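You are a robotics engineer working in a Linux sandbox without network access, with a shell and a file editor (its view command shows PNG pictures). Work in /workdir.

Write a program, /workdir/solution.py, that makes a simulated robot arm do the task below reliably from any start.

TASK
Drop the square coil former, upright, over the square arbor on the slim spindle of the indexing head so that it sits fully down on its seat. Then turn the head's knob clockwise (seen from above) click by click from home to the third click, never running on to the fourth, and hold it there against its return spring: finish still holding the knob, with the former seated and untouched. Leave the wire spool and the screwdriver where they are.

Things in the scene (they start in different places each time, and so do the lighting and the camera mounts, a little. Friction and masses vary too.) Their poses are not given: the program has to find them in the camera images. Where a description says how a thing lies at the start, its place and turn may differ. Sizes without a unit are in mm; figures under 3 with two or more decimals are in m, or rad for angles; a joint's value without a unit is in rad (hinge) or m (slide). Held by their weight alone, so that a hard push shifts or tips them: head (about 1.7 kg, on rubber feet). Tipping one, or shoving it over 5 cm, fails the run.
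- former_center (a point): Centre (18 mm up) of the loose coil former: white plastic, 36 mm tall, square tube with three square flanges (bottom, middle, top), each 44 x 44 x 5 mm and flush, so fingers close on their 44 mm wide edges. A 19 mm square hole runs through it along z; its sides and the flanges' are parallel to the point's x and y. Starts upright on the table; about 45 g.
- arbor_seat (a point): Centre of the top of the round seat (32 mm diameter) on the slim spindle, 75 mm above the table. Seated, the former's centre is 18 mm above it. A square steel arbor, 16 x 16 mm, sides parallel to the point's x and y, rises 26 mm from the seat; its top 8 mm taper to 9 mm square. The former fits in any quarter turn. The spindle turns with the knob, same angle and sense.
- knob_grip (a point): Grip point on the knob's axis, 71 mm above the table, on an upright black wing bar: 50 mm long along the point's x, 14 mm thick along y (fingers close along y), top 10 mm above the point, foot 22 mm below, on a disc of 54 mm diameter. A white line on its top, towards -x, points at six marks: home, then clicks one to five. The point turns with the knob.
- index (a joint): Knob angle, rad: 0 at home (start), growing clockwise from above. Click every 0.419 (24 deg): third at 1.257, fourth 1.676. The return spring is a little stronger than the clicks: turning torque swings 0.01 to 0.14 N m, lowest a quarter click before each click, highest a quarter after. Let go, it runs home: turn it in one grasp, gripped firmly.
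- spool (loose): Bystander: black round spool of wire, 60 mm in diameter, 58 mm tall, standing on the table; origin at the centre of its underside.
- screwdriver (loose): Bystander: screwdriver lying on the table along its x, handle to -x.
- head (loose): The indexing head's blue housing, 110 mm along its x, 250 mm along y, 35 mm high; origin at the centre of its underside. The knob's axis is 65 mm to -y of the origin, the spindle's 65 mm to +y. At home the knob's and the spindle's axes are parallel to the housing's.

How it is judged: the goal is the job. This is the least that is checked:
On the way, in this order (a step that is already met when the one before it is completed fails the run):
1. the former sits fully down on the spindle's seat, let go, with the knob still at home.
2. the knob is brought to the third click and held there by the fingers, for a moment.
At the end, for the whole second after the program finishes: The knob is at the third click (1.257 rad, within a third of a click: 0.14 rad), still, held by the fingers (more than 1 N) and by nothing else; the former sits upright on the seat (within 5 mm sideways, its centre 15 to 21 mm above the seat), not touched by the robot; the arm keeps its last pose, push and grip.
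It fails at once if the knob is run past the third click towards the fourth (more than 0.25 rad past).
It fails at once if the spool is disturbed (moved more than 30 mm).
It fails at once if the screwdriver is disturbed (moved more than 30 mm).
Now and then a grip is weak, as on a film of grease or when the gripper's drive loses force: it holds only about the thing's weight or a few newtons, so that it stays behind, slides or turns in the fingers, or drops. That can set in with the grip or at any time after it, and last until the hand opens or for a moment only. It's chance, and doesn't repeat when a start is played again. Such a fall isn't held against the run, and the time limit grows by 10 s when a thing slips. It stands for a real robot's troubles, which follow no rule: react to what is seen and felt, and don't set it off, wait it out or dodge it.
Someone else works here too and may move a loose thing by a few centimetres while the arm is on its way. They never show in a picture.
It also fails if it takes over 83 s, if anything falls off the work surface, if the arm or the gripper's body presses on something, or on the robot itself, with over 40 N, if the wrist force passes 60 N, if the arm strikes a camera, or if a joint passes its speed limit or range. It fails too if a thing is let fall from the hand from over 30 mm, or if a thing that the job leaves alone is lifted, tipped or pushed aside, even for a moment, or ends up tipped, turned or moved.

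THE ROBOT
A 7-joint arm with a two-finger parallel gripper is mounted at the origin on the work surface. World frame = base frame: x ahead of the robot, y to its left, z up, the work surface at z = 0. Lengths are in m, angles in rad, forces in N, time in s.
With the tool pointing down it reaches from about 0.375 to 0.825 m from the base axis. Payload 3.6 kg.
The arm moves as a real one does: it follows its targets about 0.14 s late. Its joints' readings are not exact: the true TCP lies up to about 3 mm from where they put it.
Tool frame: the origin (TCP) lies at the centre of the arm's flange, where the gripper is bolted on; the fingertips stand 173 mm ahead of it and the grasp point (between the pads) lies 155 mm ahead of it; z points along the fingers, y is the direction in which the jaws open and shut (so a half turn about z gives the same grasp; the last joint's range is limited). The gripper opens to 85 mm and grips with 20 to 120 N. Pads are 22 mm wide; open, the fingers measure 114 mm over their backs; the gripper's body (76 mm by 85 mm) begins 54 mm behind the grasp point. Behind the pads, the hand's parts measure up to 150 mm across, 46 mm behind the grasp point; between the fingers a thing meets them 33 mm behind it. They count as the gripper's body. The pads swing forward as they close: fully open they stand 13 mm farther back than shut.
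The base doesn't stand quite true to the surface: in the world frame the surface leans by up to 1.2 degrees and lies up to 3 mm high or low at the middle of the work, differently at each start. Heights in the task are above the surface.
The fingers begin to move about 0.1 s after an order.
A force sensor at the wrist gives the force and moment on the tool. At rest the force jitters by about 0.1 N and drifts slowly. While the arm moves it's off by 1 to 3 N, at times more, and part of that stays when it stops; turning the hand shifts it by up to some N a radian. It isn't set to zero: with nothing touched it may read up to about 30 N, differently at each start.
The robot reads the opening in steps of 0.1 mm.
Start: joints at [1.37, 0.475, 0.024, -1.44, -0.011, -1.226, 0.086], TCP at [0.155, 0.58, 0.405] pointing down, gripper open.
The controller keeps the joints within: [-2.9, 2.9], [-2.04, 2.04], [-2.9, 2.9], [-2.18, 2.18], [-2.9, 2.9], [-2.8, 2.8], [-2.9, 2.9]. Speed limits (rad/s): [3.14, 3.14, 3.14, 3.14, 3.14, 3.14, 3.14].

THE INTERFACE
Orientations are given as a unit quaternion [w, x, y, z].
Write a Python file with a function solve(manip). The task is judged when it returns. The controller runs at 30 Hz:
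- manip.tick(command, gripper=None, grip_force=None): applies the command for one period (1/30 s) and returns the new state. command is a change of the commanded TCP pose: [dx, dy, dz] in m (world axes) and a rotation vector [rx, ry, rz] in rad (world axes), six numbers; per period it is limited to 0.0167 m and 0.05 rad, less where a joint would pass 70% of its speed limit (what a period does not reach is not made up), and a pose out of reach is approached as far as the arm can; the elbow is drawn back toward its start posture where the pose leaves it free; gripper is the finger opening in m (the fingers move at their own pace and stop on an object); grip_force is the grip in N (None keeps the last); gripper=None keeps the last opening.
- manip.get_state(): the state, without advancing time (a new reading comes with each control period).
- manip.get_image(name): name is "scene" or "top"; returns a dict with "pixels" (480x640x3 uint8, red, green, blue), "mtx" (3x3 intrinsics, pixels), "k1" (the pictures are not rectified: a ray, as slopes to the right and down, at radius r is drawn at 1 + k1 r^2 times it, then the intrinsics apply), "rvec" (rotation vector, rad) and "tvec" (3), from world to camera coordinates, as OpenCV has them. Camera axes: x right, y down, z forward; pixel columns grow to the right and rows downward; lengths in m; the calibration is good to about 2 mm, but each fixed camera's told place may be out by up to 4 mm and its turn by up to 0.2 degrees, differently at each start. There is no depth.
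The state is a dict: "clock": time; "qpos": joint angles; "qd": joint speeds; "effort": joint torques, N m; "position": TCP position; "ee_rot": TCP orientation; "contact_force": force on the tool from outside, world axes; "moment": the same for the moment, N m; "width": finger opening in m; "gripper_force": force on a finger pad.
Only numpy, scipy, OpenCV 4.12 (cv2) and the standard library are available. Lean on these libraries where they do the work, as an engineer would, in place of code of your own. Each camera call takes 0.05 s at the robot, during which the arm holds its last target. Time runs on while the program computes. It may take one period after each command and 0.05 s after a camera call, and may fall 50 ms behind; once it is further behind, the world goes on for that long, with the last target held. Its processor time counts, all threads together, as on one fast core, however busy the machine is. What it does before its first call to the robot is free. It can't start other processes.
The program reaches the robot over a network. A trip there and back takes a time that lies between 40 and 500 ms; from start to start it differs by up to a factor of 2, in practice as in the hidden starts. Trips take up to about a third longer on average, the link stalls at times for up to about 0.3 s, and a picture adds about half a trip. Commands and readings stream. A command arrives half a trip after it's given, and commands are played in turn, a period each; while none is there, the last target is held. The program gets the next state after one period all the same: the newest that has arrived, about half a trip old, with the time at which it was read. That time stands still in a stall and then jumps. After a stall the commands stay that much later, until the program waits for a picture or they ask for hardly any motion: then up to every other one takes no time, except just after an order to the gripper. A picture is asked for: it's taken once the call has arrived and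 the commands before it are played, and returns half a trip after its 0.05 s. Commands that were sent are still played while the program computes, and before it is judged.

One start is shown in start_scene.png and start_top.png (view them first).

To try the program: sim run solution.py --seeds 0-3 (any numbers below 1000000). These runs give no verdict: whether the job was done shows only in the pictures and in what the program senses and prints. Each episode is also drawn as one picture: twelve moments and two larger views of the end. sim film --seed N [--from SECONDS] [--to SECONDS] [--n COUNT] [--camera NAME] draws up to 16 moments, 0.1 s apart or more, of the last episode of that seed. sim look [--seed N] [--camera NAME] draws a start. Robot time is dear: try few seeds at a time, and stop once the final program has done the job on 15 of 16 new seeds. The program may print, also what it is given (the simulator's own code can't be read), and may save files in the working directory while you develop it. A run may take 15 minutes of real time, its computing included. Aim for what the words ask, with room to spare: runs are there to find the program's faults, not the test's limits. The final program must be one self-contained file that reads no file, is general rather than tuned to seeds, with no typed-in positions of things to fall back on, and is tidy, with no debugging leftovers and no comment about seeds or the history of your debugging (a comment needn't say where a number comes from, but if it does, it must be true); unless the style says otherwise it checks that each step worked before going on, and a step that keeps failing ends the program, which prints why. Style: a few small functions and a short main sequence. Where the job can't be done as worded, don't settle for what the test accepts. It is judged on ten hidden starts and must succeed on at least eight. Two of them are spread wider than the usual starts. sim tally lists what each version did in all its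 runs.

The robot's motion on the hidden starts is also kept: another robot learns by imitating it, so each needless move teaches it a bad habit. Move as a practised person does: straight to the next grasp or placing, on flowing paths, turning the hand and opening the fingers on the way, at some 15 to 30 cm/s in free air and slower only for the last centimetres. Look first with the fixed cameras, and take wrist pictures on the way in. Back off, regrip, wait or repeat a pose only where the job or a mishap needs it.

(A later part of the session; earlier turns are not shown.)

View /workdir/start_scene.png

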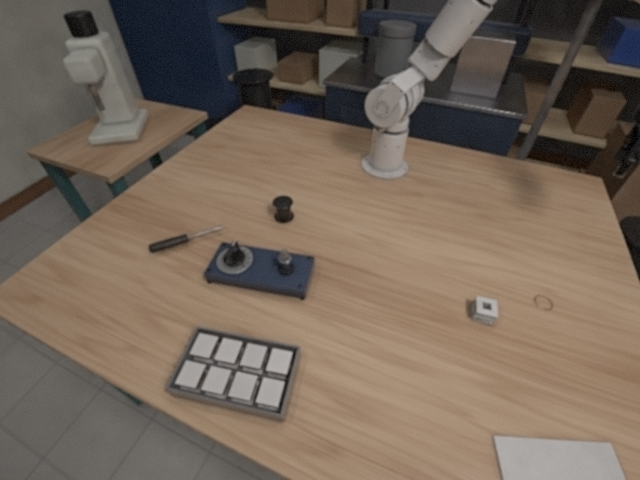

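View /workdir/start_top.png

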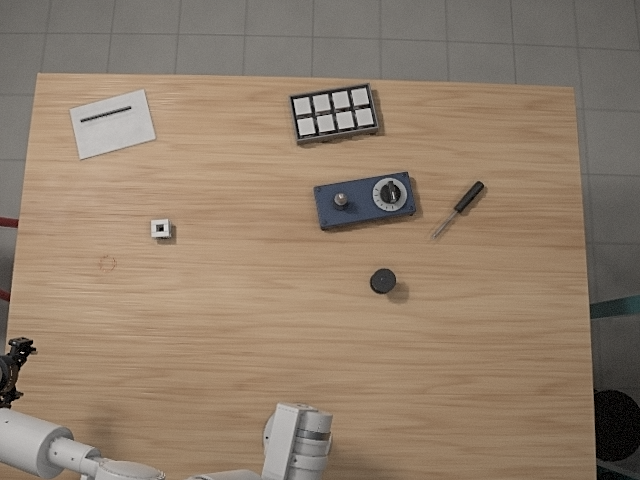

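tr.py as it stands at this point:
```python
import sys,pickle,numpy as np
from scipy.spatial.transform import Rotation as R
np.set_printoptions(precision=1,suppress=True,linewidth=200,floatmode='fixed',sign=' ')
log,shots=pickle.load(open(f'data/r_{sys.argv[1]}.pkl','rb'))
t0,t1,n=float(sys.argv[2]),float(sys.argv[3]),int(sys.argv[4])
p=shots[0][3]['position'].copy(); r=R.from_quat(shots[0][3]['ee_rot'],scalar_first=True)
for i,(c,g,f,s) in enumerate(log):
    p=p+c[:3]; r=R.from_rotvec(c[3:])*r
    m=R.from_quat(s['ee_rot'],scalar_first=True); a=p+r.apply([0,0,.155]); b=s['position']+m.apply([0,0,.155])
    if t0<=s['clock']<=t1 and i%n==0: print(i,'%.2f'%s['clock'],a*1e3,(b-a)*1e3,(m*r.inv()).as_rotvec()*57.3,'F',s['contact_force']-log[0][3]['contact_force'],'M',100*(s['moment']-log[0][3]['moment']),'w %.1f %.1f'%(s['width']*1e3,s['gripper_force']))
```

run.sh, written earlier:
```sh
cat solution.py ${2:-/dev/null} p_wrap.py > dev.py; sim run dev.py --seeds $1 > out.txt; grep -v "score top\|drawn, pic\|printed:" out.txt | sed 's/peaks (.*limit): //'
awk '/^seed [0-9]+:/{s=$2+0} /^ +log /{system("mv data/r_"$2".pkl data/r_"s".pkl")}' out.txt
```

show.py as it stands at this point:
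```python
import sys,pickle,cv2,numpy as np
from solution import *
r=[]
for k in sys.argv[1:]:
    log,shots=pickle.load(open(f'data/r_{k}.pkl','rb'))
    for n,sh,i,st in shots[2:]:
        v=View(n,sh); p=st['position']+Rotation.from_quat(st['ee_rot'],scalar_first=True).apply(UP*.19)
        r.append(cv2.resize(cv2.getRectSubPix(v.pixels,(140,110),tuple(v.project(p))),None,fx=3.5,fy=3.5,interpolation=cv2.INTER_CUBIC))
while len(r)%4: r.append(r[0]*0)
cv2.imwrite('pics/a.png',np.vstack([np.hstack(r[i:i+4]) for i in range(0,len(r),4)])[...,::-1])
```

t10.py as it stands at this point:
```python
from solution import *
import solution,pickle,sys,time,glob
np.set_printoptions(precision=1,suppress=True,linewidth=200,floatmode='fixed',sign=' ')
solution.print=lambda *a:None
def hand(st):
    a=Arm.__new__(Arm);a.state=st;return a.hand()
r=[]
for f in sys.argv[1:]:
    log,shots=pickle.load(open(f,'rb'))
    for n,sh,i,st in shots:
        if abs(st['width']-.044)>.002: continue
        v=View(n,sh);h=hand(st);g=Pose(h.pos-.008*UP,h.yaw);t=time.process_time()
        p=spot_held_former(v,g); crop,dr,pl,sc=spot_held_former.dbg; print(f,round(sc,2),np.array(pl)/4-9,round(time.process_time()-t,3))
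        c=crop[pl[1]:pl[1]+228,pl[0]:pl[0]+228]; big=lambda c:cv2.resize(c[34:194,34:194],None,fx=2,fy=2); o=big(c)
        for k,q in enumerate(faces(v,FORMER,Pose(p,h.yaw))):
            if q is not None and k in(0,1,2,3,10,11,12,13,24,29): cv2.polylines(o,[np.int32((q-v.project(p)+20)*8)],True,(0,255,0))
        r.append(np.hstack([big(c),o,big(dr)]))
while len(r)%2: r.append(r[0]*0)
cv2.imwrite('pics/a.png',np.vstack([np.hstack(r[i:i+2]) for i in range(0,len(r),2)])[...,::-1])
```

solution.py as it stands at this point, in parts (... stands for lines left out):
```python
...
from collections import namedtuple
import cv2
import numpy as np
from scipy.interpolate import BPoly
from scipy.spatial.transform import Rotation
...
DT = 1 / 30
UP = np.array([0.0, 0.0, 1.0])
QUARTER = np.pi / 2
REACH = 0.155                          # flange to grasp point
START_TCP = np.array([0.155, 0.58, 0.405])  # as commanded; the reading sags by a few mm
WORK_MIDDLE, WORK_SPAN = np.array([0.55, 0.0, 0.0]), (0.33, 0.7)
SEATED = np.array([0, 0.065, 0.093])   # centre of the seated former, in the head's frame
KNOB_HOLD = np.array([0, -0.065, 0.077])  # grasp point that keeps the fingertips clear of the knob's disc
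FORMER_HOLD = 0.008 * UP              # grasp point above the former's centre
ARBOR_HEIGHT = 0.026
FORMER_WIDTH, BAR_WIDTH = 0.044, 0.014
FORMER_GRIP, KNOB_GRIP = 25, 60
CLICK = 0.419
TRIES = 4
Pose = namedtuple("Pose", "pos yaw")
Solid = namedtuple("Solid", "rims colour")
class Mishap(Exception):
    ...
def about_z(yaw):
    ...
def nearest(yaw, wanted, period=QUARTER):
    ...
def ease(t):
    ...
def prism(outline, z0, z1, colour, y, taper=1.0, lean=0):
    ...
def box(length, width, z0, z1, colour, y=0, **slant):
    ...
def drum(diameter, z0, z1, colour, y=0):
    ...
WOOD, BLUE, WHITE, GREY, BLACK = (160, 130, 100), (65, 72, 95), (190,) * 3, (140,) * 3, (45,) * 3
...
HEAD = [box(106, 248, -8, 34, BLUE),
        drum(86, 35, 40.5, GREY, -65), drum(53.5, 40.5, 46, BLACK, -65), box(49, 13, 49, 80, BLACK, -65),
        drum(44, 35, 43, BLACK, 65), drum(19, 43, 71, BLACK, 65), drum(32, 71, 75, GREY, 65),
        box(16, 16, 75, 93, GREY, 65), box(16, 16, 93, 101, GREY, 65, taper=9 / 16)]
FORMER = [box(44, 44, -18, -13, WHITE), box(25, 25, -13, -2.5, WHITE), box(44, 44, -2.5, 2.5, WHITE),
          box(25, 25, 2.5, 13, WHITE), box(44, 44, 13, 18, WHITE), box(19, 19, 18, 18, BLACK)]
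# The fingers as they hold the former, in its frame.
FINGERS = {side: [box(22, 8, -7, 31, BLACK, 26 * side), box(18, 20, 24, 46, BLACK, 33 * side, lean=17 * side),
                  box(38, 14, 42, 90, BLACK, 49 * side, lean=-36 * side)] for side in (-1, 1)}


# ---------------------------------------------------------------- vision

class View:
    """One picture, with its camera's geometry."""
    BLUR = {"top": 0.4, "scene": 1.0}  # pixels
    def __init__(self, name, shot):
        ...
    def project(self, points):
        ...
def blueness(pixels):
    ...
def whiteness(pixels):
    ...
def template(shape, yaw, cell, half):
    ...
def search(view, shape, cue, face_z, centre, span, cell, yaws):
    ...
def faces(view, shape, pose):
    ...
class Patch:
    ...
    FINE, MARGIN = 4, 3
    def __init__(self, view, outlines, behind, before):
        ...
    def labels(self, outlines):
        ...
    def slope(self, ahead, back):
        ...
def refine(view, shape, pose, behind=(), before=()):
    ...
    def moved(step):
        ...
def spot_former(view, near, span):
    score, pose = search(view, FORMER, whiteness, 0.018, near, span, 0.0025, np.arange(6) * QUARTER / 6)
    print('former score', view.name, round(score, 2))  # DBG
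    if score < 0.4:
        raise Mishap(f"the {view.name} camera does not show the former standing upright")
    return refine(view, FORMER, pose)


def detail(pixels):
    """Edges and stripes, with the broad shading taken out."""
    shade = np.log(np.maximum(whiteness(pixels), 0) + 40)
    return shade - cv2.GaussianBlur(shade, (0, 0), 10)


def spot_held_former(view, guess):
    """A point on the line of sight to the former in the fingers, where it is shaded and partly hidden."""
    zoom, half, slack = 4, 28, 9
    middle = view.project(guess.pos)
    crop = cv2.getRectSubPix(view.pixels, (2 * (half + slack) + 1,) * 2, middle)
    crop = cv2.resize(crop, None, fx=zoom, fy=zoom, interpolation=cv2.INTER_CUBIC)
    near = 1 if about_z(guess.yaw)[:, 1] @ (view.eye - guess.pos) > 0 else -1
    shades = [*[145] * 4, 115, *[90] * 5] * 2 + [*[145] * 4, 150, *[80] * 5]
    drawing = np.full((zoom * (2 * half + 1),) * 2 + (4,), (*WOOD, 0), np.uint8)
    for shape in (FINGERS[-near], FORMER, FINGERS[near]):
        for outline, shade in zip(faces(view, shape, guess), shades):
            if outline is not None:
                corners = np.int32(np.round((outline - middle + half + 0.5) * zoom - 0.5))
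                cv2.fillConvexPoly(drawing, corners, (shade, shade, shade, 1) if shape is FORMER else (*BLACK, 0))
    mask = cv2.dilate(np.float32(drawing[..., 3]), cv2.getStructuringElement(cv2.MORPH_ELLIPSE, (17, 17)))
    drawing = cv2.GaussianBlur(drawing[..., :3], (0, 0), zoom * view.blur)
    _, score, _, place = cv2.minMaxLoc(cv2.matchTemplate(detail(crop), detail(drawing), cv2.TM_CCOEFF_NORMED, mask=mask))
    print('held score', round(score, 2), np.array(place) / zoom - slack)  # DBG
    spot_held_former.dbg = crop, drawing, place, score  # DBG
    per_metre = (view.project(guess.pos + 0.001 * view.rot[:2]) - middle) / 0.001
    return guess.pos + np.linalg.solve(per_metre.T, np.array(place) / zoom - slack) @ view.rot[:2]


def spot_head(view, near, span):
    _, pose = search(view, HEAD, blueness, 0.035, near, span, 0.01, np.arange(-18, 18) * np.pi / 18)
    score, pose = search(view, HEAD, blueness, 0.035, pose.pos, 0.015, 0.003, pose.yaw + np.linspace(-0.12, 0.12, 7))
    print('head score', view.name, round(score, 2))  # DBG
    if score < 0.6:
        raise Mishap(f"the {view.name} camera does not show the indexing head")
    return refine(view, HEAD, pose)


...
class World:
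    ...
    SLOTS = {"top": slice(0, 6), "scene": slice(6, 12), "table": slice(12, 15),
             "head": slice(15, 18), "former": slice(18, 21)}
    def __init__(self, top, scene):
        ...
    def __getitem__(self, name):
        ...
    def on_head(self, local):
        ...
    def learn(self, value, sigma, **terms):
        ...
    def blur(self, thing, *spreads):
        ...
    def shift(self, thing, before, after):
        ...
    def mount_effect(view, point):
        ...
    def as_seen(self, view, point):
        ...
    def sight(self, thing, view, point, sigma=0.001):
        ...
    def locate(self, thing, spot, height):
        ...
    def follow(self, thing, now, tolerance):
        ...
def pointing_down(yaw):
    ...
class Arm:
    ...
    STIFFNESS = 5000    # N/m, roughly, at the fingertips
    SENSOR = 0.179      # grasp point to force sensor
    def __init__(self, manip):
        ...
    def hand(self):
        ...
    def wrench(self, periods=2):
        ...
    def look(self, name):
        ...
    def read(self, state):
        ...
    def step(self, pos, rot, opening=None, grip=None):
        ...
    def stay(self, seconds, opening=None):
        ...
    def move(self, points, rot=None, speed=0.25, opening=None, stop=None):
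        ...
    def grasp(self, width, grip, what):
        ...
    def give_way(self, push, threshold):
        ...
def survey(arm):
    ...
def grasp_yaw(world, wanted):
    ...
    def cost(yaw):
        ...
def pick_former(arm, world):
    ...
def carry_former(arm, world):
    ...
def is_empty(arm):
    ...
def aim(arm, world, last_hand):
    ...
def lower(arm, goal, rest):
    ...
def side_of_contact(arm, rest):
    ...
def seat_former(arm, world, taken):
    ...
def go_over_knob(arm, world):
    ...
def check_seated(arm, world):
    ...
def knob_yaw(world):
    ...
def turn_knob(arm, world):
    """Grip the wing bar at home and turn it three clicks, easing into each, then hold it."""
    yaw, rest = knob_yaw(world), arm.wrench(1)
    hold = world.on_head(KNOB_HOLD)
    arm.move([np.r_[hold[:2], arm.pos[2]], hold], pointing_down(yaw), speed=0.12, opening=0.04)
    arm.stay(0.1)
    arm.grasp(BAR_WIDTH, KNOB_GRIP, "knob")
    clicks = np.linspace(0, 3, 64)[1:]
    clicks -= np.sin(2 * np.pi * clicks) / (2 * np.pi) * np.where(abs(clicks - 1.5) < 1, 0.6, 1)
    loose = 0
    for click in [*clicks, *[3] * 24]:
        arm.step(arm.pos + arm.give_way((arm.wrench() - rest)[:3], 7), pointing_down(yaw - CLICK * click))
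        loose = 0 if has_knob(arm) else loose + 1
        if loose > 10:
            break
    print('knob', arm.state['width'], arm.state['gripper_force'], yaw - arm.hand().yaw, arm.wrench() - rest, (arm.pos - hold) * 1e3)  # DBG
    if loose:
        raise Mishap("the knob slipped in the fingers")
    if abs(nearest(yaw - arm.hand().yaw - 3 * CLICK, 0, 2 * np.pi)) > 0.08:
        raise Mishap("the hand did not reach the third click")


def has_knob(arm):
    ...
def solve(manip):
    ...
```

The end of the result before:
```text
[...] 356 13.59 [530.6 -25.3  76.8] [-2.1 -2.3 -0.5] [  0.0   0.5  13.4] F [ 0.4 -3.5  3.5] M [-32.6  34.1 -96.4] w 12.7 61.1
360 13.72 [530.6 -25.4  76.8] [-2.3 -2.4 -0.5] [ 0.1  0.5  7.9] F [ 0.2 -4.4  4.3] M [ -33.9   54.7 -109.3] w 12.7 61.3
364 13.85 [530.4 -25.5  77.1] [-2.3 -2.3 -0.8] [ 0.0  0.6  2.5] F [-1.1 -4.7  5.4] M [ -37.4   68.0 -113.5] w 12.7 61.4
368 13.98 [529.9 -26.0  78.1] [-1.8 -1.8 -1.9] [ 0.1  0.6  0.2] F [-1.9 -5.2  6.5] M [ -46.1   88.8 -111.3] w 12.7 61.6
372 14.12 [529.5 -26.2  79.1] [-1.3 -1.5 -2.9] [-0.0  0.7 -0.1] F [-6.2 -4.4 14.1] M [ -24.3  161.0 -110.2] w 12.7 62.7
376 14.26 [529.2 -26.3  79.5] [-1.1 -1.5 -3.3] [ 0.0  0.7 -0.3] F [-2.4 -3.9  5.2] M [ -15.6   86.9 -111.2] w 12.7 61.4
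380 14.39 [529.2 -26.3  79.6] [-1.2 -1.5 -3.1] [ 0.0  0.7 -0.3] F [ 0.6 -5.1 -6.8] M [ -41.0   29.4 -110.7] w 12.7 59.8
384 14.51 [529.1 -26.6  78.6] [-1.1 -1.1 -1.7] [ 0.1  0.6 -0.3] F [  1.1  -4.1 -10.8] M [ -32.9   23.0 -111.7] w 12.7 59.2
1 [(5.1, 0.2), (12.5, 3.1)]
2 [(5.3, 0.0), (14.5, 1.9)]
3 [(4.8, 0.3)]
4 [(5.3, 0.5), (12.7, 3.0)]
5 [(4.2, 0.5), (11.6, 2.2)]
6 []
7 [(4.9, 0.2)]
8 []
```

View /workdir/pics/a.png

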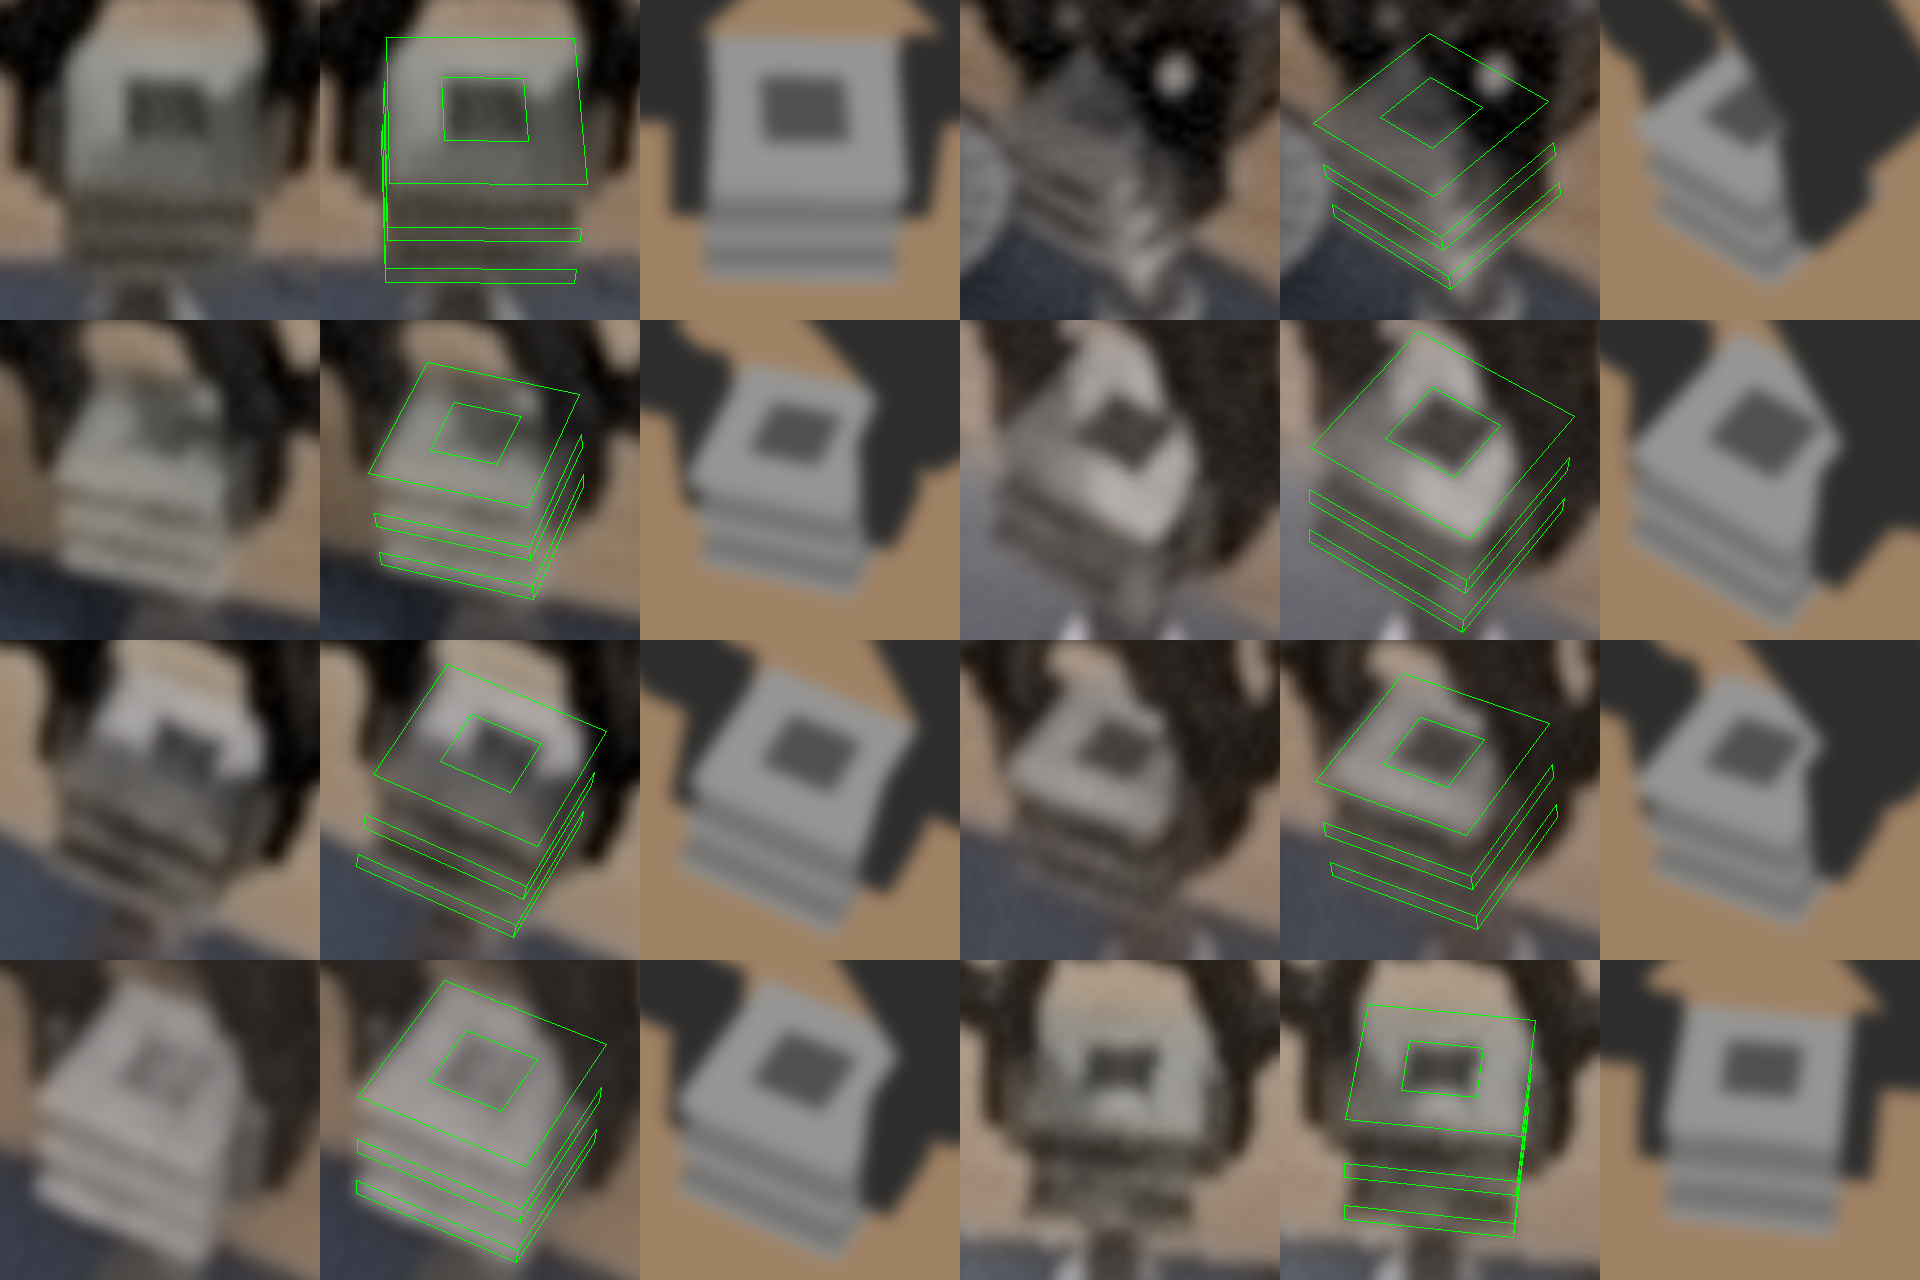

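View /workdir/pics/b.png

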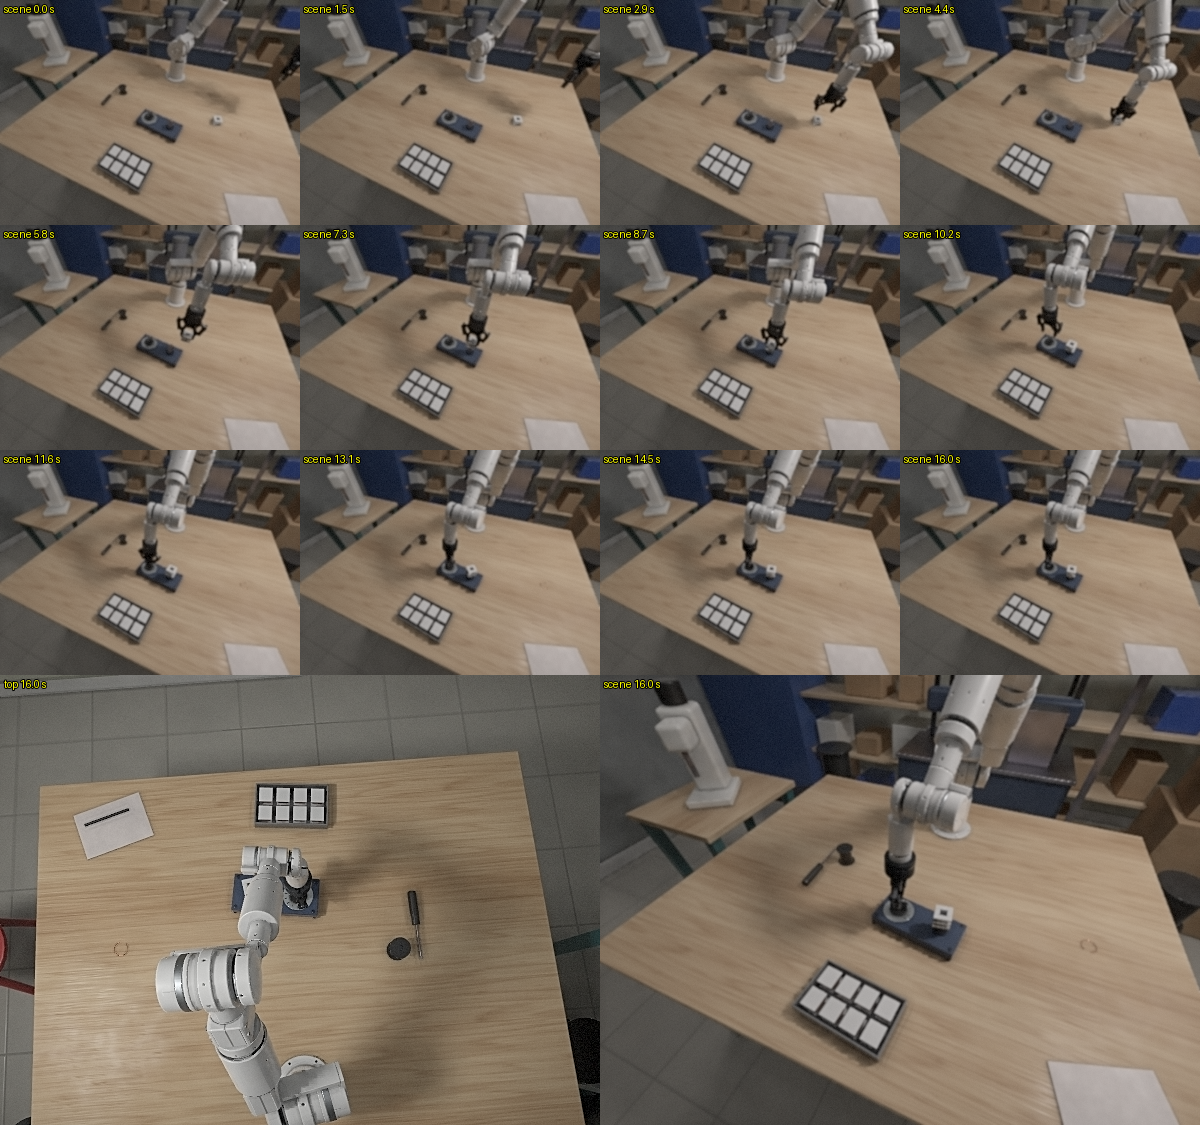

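```bash
cd /workdir; for i in 1 2 3 4 5 6 7 8; do cp data/r_$i.pkl old/; done; cat > t11.py <<'E'
import pickle,glob,numpy as np
from solution import *
np.set_printoptions(precision=2,suppress=True,linewidth=200)
src=open('solution.py').read(); src=src[src.index('def detail'):src.index('def spot_head')]
src=src.replace("[*[145] * 4, 115, *[90] * 5] * 2 + [*[145] * 4, 150, *[80] * 5]","[*[P[0]] * 4, P[1], *[P[2]] * 5] * 2 + [*[P[0]] * 4, 150, *[P[3]] * 5]").replace("(*BLACK, 0))","(*[P[4] if k<5 else P[5]]*3, 0))").replace("for outline, shade in zip(faces(view, shape, guess), shades)","for k,(outline, shade) in enumerate(zip(faces(view, shape, guess), shades))").replace("4, 28, 9","4, 22, 4").replace("(*WOOD, 0)","(*np.multiply(WOOD,P[18]/100).astype(int), 0)")
G=dict(globals()); G['print']=lambda *a:0; exec(src,G)
D=[]
for f in sorted(glob.glob('old/r_?.pkl'))+['old/r_199222.pkl']:
    for n,sh,i,st in pickle.load(open(f,'rb'))[1]:
        if abs(st['width']-.044)<.002:
            a=Arm.__new__(Arm);a.state=st;h=a.hand();D.append((View(n,sh),Pose(h.pos-.008*UP,h.yaw)))
def ev(P):
    G['P']=P; G['FINGERS']={s:[box(22,8,P[17],31,BLACK,26*s),box(P[6],20,P[7],46,BLACK,P[8]*s,lean=P[9]*s),box(P[10],P[11],P[12],90,BLACK,P[13]*s,lean=P[14]*s)] for s in(-1,1)}
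    o=[]
    for v,g in D: G['spot_held_former'](v,g); d=G['spot_held_former'].dbg; o.append((d[3],*(np.array(d[2])/4-4)))
    return np.array(o)
P=[145,115,90,80,45,45,18,24,33,17,38,14,42,49,-36,0,0,-7,100]; st=[10]*6+[3,3,2,3,3,3,3,2,3,0,0,3,10]
o=ev(P);print(o.T);best=o[:,0].mean()
for it in range(5):
    for i in range(len(P)):
        for s in(1,-1):
            while st[i]:
                Q=list(P);Q[i]+=s*st[i]
                if Q[18]>150 or (i<6 and Q[i]<0): break
                c=ev(Q)[:,0].mean()
                if c>best+.001: best,P=c,Q
                else: break
print(best,P);print(ev(P).T)
E
OMP_NUM_THREADS=1 python3 t11.py
```

```text
[[ 0.55  0.58  0.63  0.66  0.57  0.65  0.74  0.54  0.56]
 [ 0.25 -0.25  0.25 -0.25 -1.5  -1.   -1.5   0.25  0.  ]
 [ 1.    0.    0.5  -2.25 -0.25 -0.25 -1.75  0.25 -2.5 ]]
0.7339478068881564 [125, 75, 90, 80, 55, 25, 18, 21, 33, 17, 44, 20, 39, 53, -42, 0, 0, -4, 130]
[[ 0.76  0.64  0.63  0.76  0.74  0.85  0.74  0.71  0.77]
 [ 0.    0.75  0.75  0.75 -1.   -0.25 -1.25  0.25  1.  ]
 [ 1.   -0.5  -0.25 -2.75 -0.5  -0.75 -2.25  0.   -3.  ]]
```

```bash
cd /workdir; python3 - <<'E'
s=open('solution.py').read()
def rep(a,b):
    global s
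    assert a in s,a
    s=s.replace(a,b)
rep('''[box(22, 8, -7, 31, BLACK, 26 * side), box(18, 20, 24, 46, BLACK, 33 * side, lean=17 * side),
                  box(38, 14, 42, 90, BLACK, 49 * side, lean=-36 * side)]''','''[box(22, 8, -5, 31, (55,) * 3, 26 * side), box(18, 20, 21, 46, (25,) * 3, 33 * side, lean=17 * side),
                  box(44, 20, 39, 90, (25,) * 3, 53 * side, lean=-42 * side)]''')
rep("[*[145] * 4, 115, *[90] * 5] * 2 + [*[145] * 4, 150, *[80] * 5]","[*[125] * 4, 80, *[90] * 5] * 2 + [*[125] * 4, 150, *[80] * 5]  # of the former's faces")
rep('''        for outline, shade in zip(faces(view, shape, guess), shades):''','''        for i, outline in enumerate(faces(view, shape, guess)):''')
rep("(shade, shade, shade, 1) if shape is FORMER else (*BLACK, 0))","(*[shades[i]] * 3, 1) if shape is FORMER else shape[i // 5].colour)")
rep("(*WOOD, 0), np.uint8)","(200, 162, 125, 0), np.uint8)  # lit wood")
rep('''        arm.step(arm.pos + arm.give_way((arm.wrench() - rest)[:3], 7), pointing''','''        push = (arm.wrench() - rest)[:3]
        push[2] -= np.clip(push[2], 4, 15)  # bearing down a little is harmless, pulling up is not
        arm.step(arm.pos + arm.give_way(push, 6), pointing''')
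open('solution.py','w').write(s)
E
python3 t10.py old/r_[1-8].pkl >/dev/null; cp pics/a.png pics/b.png
cat > x_drop.py <<'E'

def solve(manip):
    arm=Arm(manip); world=survey(arm); pick_former(arm,world)
    n=[0]; k=22+int(abs(world.top.eye[0])*1e6)%30; step=arm.step; print('k',k)
    def st(p,r,o=None,g=None):
        n[0]+=1; step(p,r,.046 if n[0]==k else 0 if n[0]==k+8 else o,g)
    arm.step=st
    try: carry_former(arm,world)
    except Mishap as m: print(m)
    arm.look('scene')
    arm.move([arm.pos + 0.1 * UP, START_TCP - REACH * UP], opening=0.075); arm.look('top'); arm.look('scene')
E
bash run.sh 12-17 x_drop.py | grep "seed\|wrist\|slip\| k "
python3 -c "
import pickle,cv2,numpy as np
r=[]
for k in range(12,18):
  sh=pickle.load(open(f'data/r_{k}.pkl','rb'))[1][-3:]
  r.append(np.hstack([sh[0][1]['pixels'][150:370,200:600],sh[1][1]['pixels'][120:340,50:450],sh[2][1]['pixels'][150:370,200:600]]))
cv2.imwrite('pics/a.png',cv2.resize(np.vstack(r),None,fx=1.5,fy=1.5,interpolation=2)[...,::-1])"
```

View /workdir/pics/a.png

View /workdir/pics/b.png

```text
seed 12: ran (12.52 s, 0.28 s of it while the program computed)
  {'wrist_N': 10.59, 'joint_speed': 0.26}
    k 38
seed 13: ran (12.4 s, 0.2 s of it while the program computed)
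  {'wrist_N': 6.11, 'joint_speed': 0.31}; upsets: ['former was moved 32 mm at 2.1 s']
    k 48
seed 14: ran (11.82 s, 0.28 s of it while the program computed)
  {'wrist_N': 17.58, 'joint_speed': 0.38}
    k 23
    the former slipped out of the fingers
seed 15: ran (13.49 s, 0.3 s of it while the program computed)
  {'wrist_N': 14.14, 'joint_speed': 0.27}
    k 45
seed 16: ran (11.49 s, 0.24 s of it while the program computed)
  {'wrist_N': 17.36, 'joint_speed': 0.26}; upsets: ['former was moved 20 mm at 2.3 s']
    k 39
seed 17: ran (12.93 s, 0.23 s of it while the program computed)
  {'wrist_N': 7.07, 'joint_speed': 0.23}
    k 24
    the former slipped out of the fingers
```

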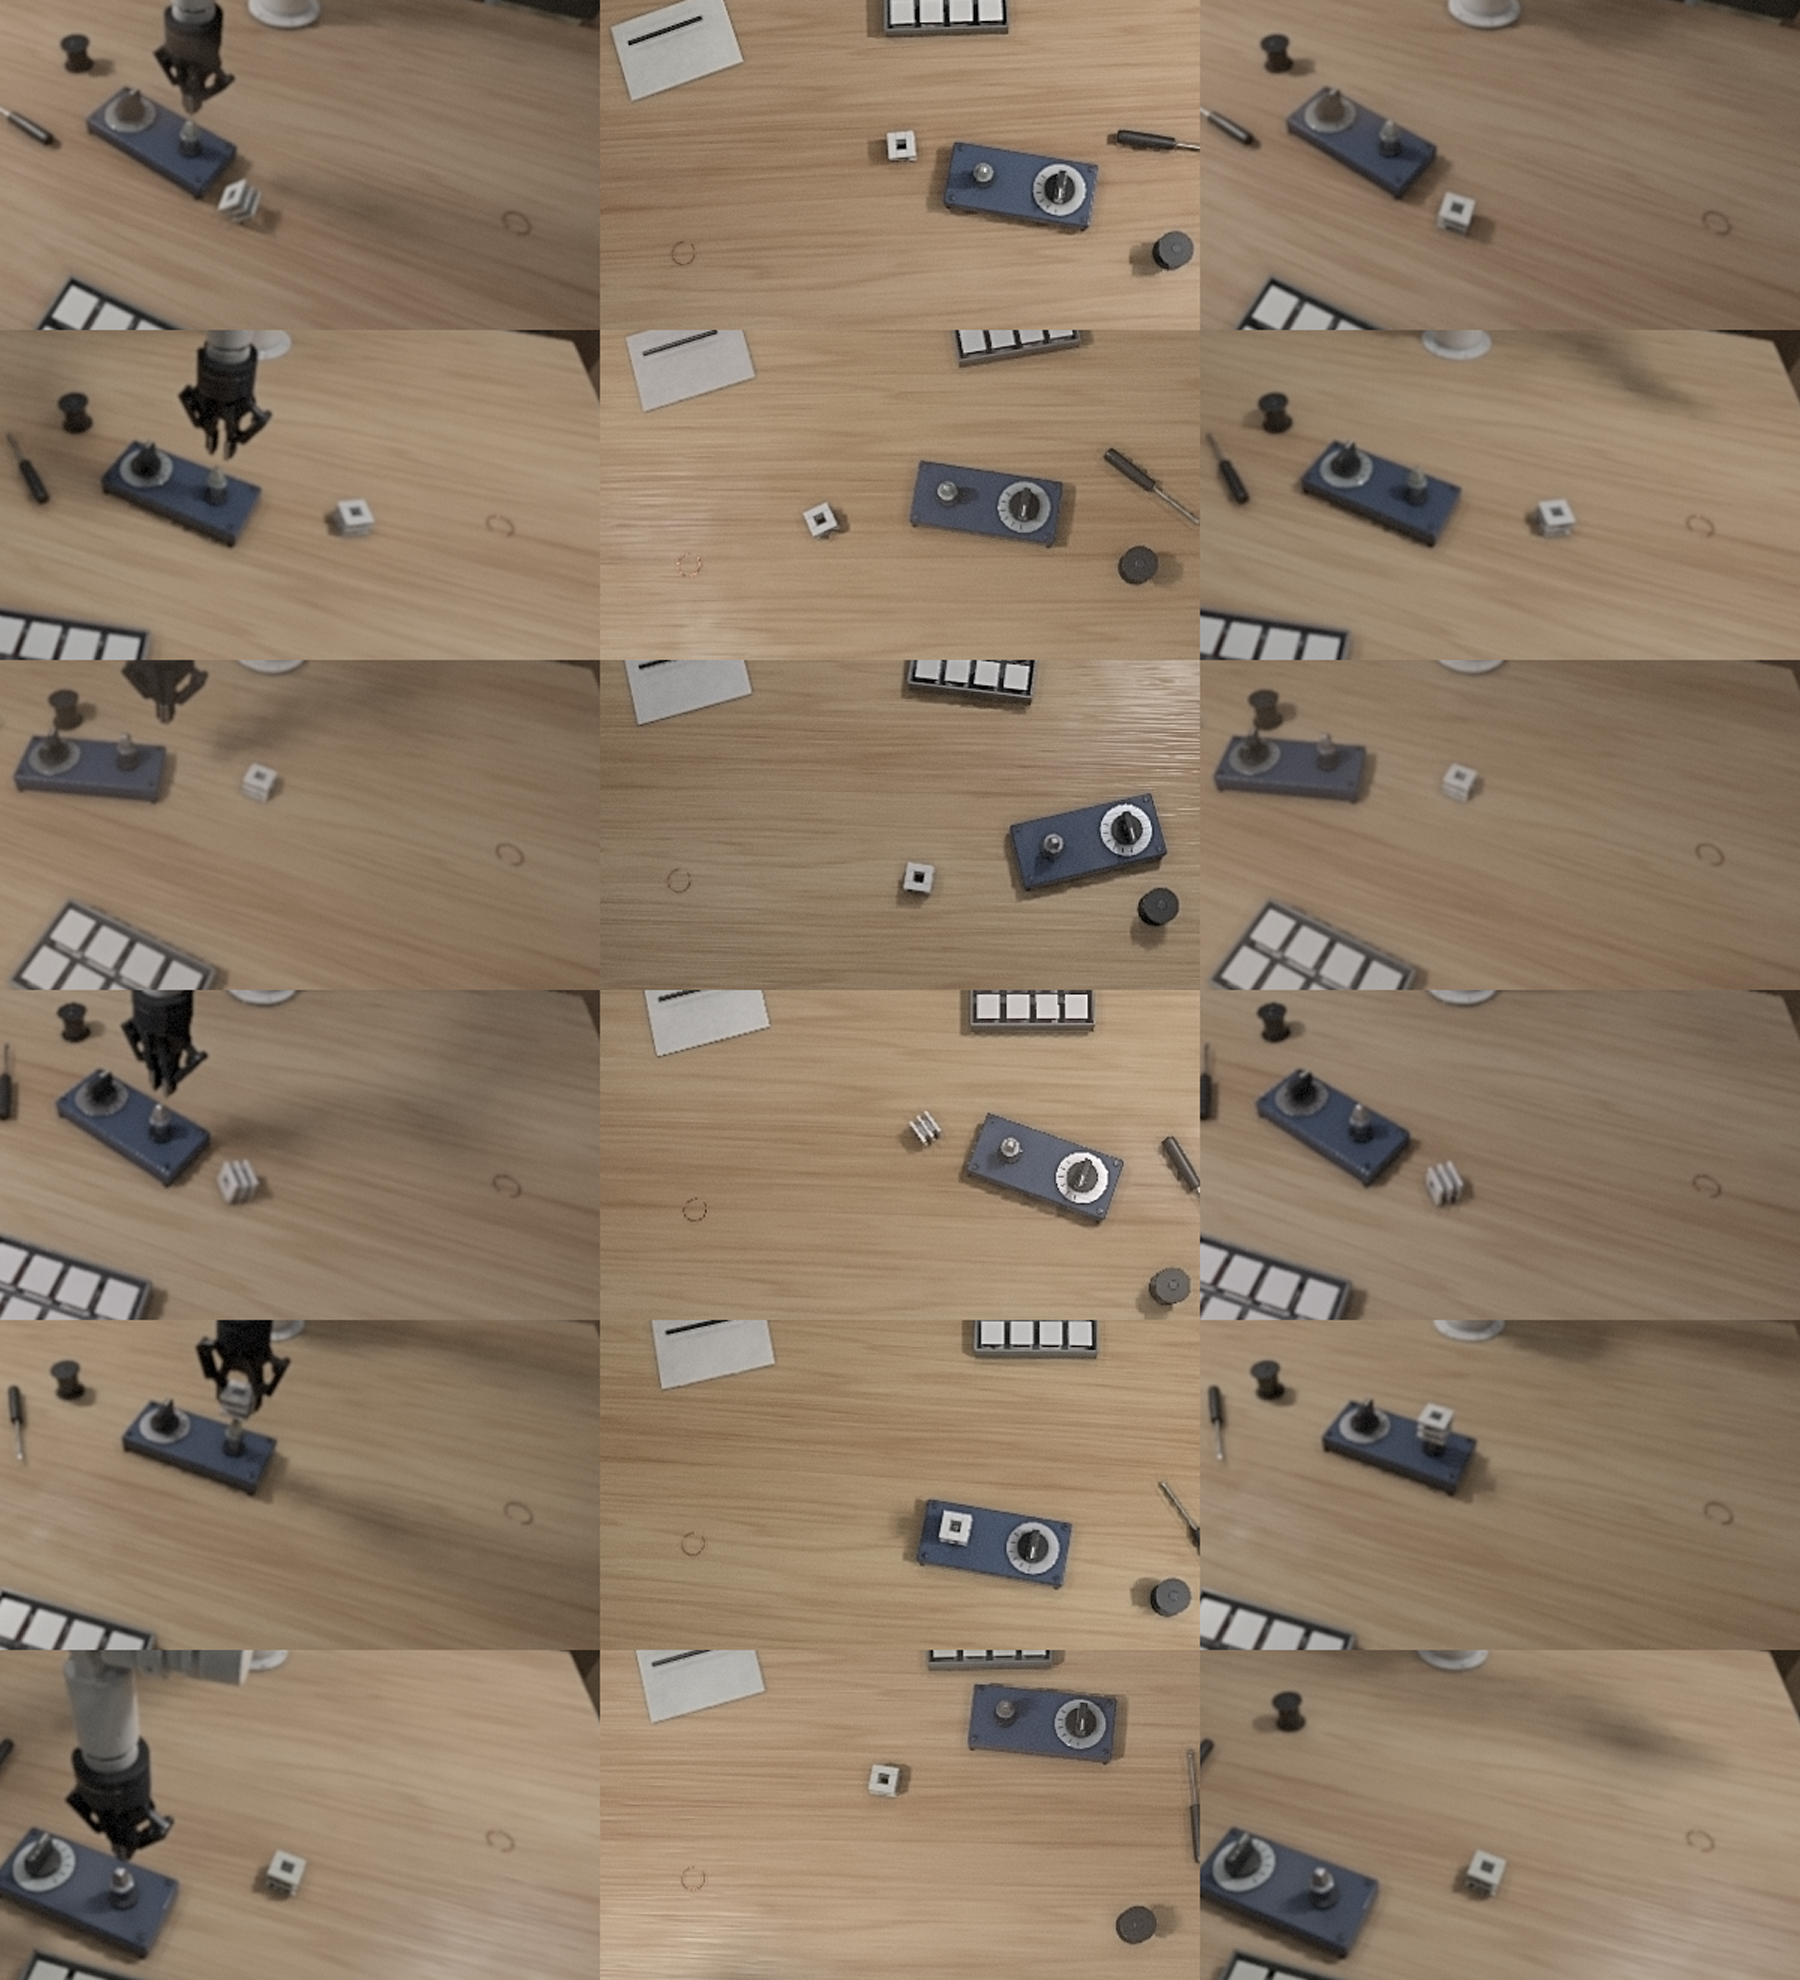

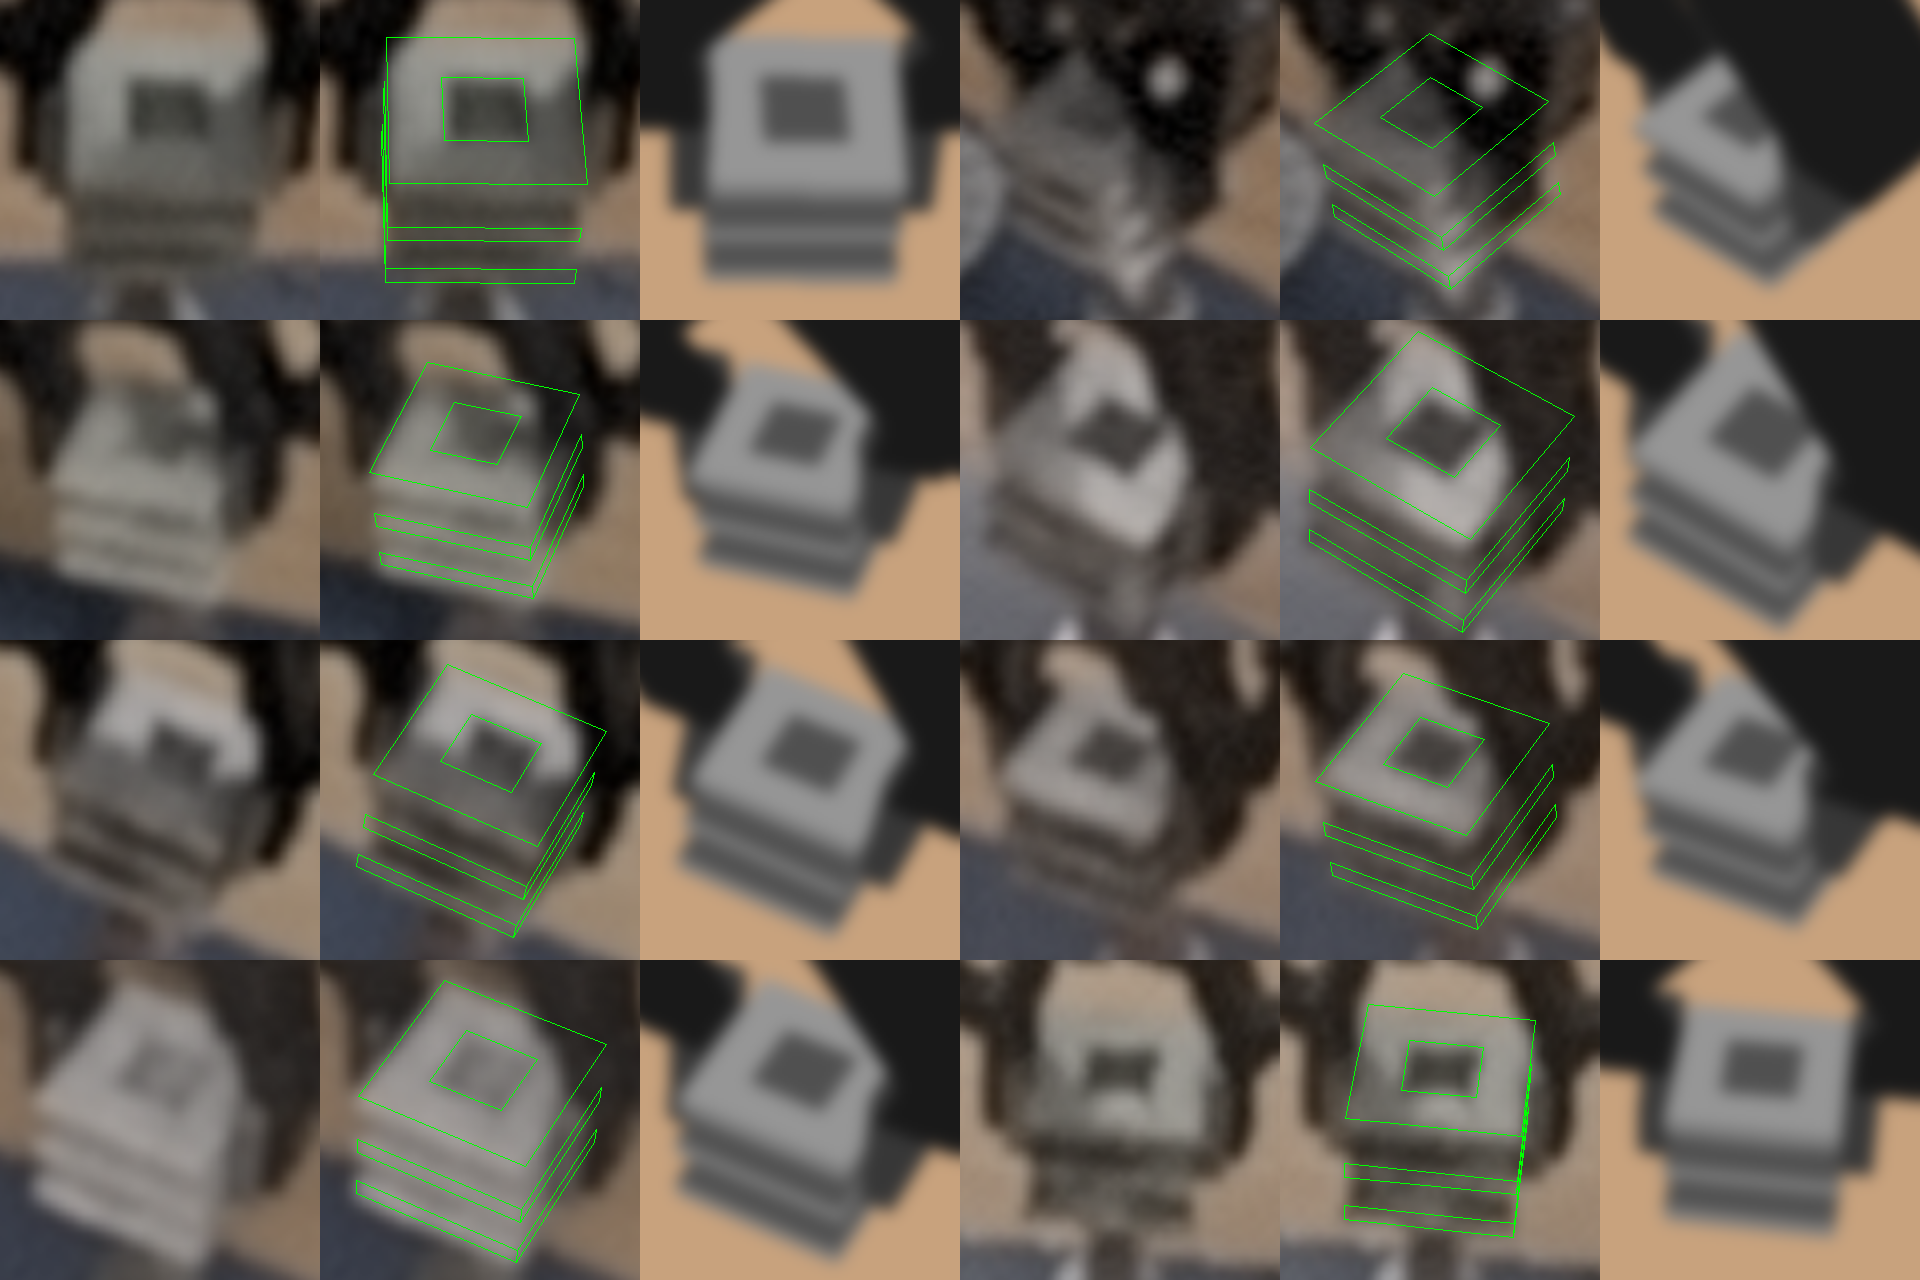

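```bash
cd /workdir; cp data/r_1[2-7].pkl old/; python3 tr.py 14 4 5.9 3; cat > t12.py <<'E'
from solution import *
import solution,pickle,glob
solution.print=lambda *a:None
np.set_printoptions(precision=2,suppress=True,linewidth=200)
Y=np.arange(6)*QUARTER/6
def pale(p):
    r,_,b=cv2.split(np.float32(p)); return np.log(b+30)+2.5*np.minimum((b-r)/(b+r+20),0)
LY=[box(31,25,-12.5,12.5,GREY)]+[box(44,5,-22,22,WHITE,y) for y in(-15.5,0,15.5)]
LY[0]=box(44,31,-22,12,(110,100,90))
for f in sorted(glob.glob('old/r_?.pkl')+glob.glob('old/r_1?.pkl')):
    sh=pickle.load(open(f,'rb'))[1];V=[View(s[0],s[1]) for s in sh]
    class A: look=staticmethod(lambda n:V[n=='scene'])
    w=survey(A); o=[]
    for cue in (whiteness,pale):
      for v,span in ((V[2],.08),(V[2],.3),(V[0],.5)):
        px=v.pixels; s,p=search(v,FORMER,cue,.018,w.in_scene['former'].pos,span,.0025,Y)
        m=np.zeros((480,640),np.uint8);cv2.circle(m,np.int32(v.project(p.pos)),22,1,-1); v.pixels=cv2.inpaint(px,m,3,cv2.INPAINT_TELEA)
        o+=[s,search(v,FORMER,cue,.018,w.in_scene['former'].pos,span,.0025,Y)[0]]; v.pixels=px
    h=w.in_scene['head']; top=[v for v in V if v.name=='top'][-1]
    print(f,np.array(o),'head %.2f'%search(V[1],HEAD,blueness,.035,h.pos,.015,.003,[h.yaw])[0],'up/lying %.2f %.2f'%(search(top,FORMER,whiteness,.018,WORK_MIDDLE+.018*UP,WORK_SPAN,.0025,Y)[0],search(top,LY,whiteness,.022,WORK_MIDDLE+.022*UP,WORK_SPAN,.002,np.arange(18)*np.pi/18)[0]))
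E
OMP_NUM_THREADS=1 python3 t12.py
```

```text
93 4.06 [ 427.5  190.4   21.5] [ 0.4 -0.9 32.7] [-0.5 -0.3  0.1] F [ 0.1  0.4 -0.3] M [-7.8  8.4 -0.7] w 75.1 0.0
96 4.17 [ 427.5  190.4   19.4] [ 0.3 -1.0 20.9] [-0.5 -0.2  0.1] F [-1.1  0.0 -0.5] M [-6.7  8.0 -1.5] w 75.1 0.0
99 4.27 [ 427.5  190.4   19.4] [ 0.2 -1.0 11.2] [-0.5 -0.2  0.1] F [-1.2  0.5 -0.1] M [-7.7  7.8 -0.2] w 75.1 0.0
102 4.37 [ 427.5  190.4   19.4] [ 0.2 -0.9  5.8] [-0.4 -0.2  0.1] F [-0.3  0.6 -0.6] M [-7.4  8.2 -1.2] w 75.1 0.0
105 4.47 [ 427.5  190.4   19.4] [ 0.2 -0.6  4.3] [-0.4 -0.3  0.0] F [ 0.1  0.4  0.0] M [-6.2  7.9 -1.5] w 75.1 0.0
108 4.57 [ 427.5  190.4   19.4] [ 0.2 -0.4  3.8] [-0.4 -0.3 -0.0] F [-0.3  0.2  0.3] M [-7.0  8.7 -0.9] w 67.0 0.0
111 4.67 [ 427.5  190.4   19.4] [ 0.1 -0.6  3.5] [-0.4 -0.2  0.0] F [-0.3  0.1  0.2] M [-7.2  8.2 -0.7] w 52.4 0.0
114 4.77 [ 427.5  190.4   19.4] [ 0.1 -0.7  3.4] [-0.4 -0.2  0.0] F [-0.2  0.5  8.2] M [-17.5  14.3  -3.3] w 43.5 26.7
117 4.87 [ 427.5  190.4   20.9] [ 0.1 -0.6  1.9] [-0.5 -0.1 -0.1] F [-1.1  1.5 17.5] M [18.2 16.8 -6.2] w 43.5 27.7
120 4.97 [ 427.6  190.0   28.2] [ 0.0 -0.2 -5.5] [-0.5 -0.1 -0.9] F [-1.3  1.2 17.6] M [18.3 13.8 -7.7] w 43.5 27.8
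123 5.07 [ 427.9  187.7   41.0] [ -0.3   2.0 -18.1] [-0.5 -0.1 -2.3] F [-0.4  1.0  5.5] M [10.3  9.5 -3.2] w 43.5 26.5
126 5.17 [ 428.9  181.6   57.6] [ -1.7   7.4 -31.9] [-0.5 -0.1 -3.8] F [ 0.5  0.3 -1.0] M [-6.3  9.2 -1.0] w 43.5 25.9
129 5.27 [ 430.9  169.8   75.8] [ -4.4  17.6 -40.7] [-0.6 -0.1 -5.2] F [-0.7  0.0 -1.4] M [-5.0  7.9 -1.1] w 43.5 25.9
132 5.37 [ 433.9  151.9   93.3] [ -7.8  31.8 -43.9] [-0.5  0.0 -6.3] F [ 0.2 -0.1 -0.5] M [-5.8  9.8 -1.7] w 43.5 25.9
135 5.47 [ 437.7  129.0  108.7] [-10.6  49.0 -42.1] [-0.5 -0.1 -7.0] F [-1.2 -0.2 -0.5] M [-4.9  7.7 -2.3] w 43.5 25.9
138 5.57 [ 442.1  102.4  121.4] [-12.6  62.6 -37.1] [-0.4 -0.2 -7.5] F [ 1.2  0.1 -0.1] M [-5.3  6.9 -2.9] w 43.5 25.9
141 5.67 [ 446.9   73.5  131.6] [-13.8  72.1 -30.8] [-0.4 -0.2 -8.0] F [-0.7 -0.3 -0.4] M [-3.7  7.2 -3.8] w 43.5 25.9
144 5.77 [ 452.0   43.5  139.5] [-14.5  78.3 -24.2] [-0.3 -0.2 -8.4] F [-0.5  1.2  1.2] M [-5.3  6.8 -4.9] w 43.5 25.9
147 5.87 [ 457.0   13.3  145.3] [-14.6  81.5 -18.1] [-0.3 -0.2 -8.6] F [-1.4  1.7 -0.6] M [-6.3  5.9 -5.2] w 46.0 0.0
old/r_1.pkl [0.88 0.37 0.88 0.52 0.93 0.6  0.88 0.42 0.88 0.57 0.85 0.64] head 0.94 up/lying 0.90 0.63
old/r_12.pkl [0.84 0.41 0.84 0.64 0.87 0.65 0.83 0.43 0.83 0.69 0.86 0.68] head 0.89 up/lying 0.90 0.58
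old/r_13.pkl [0.88 0.34 0.88 0.54 0.92 0.59 0.89 0.39 0.89 0.57 0.89 0.62] head 0.94 up/lying 0.90 0.59
old/r_14.pkl [0.76 0.34 0.76 0.48 0.92 0.63 0.75 0.39 0.75 0.53 0.86 0.68] head 0.89 up/lying 0.88 0.58
old/r_15.pkl [0.77 0.36 0.77 0.61 0.93 0.65 0.75 0.38 0.75 0.67 0.89 0.71] head 0.92 up/lying 0.65 0.78
old/r_16.pkl [0.78 0.38 0.78 0.51 0.87 0.62 0.78 0.45 0.78 0.55 0.82 0.64] head 0.93 up/lying 0.87 0.56
old/r_17.pkl [0.88 0.34 0.88 0.62 0.88 0.63 0.88 0.42 0.88 0.68 0.85 0.66] head 0.89 up/lying 0.87 0.58
old/r_2.pkl [0.81 0.33 0.81 0.57 0.88 0.63 0.83 0.37 0.83 0.62 0.83 0.66] head 0.93 up/lying 0.88 0.59
old/r_3.pkl [0.81 0.45 0.81 0.54 0.9  0.63 0.78 0.51 0.78 0.57 0.86 0.68] head 0.93 up/lying 0.89 0.60
old/r_4.pkl [0.89 0.35 0.89 0.59 0.85 0.62 0.87 0.34 0.87 0.65 0.82 0.66] head 0.94 up/lying 0.86 0.60
old/r_5.pkl [0.76 0.4  0.76 0.46 0.87 0.57 0.82 0.47 0.82 0.5  0.8  0.6 ] head 0.94 up/lying 0.88 0.57
old/r_6.pkl [0.87 0.38 0.87 0.61 0.9  0.61 0.84 0.4  0.84 0.67 0.88 0.67] head 0.94 up/lying 0.89 0.59
old/r_7.pkl [0.78 0.47 0.78 0.47 0.89 0.61 0.75 0.5  0.75 0.51 0.85 0.64] head 0.93 up/lying 0.89 0.59
old/r_8.pkl [0.86 0.44 0.86 0.61 0.87 0.63 0.84 0.47 0.84 0.68 0.8  0.65] head 0.90 up/lying 0.88 0.59
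```

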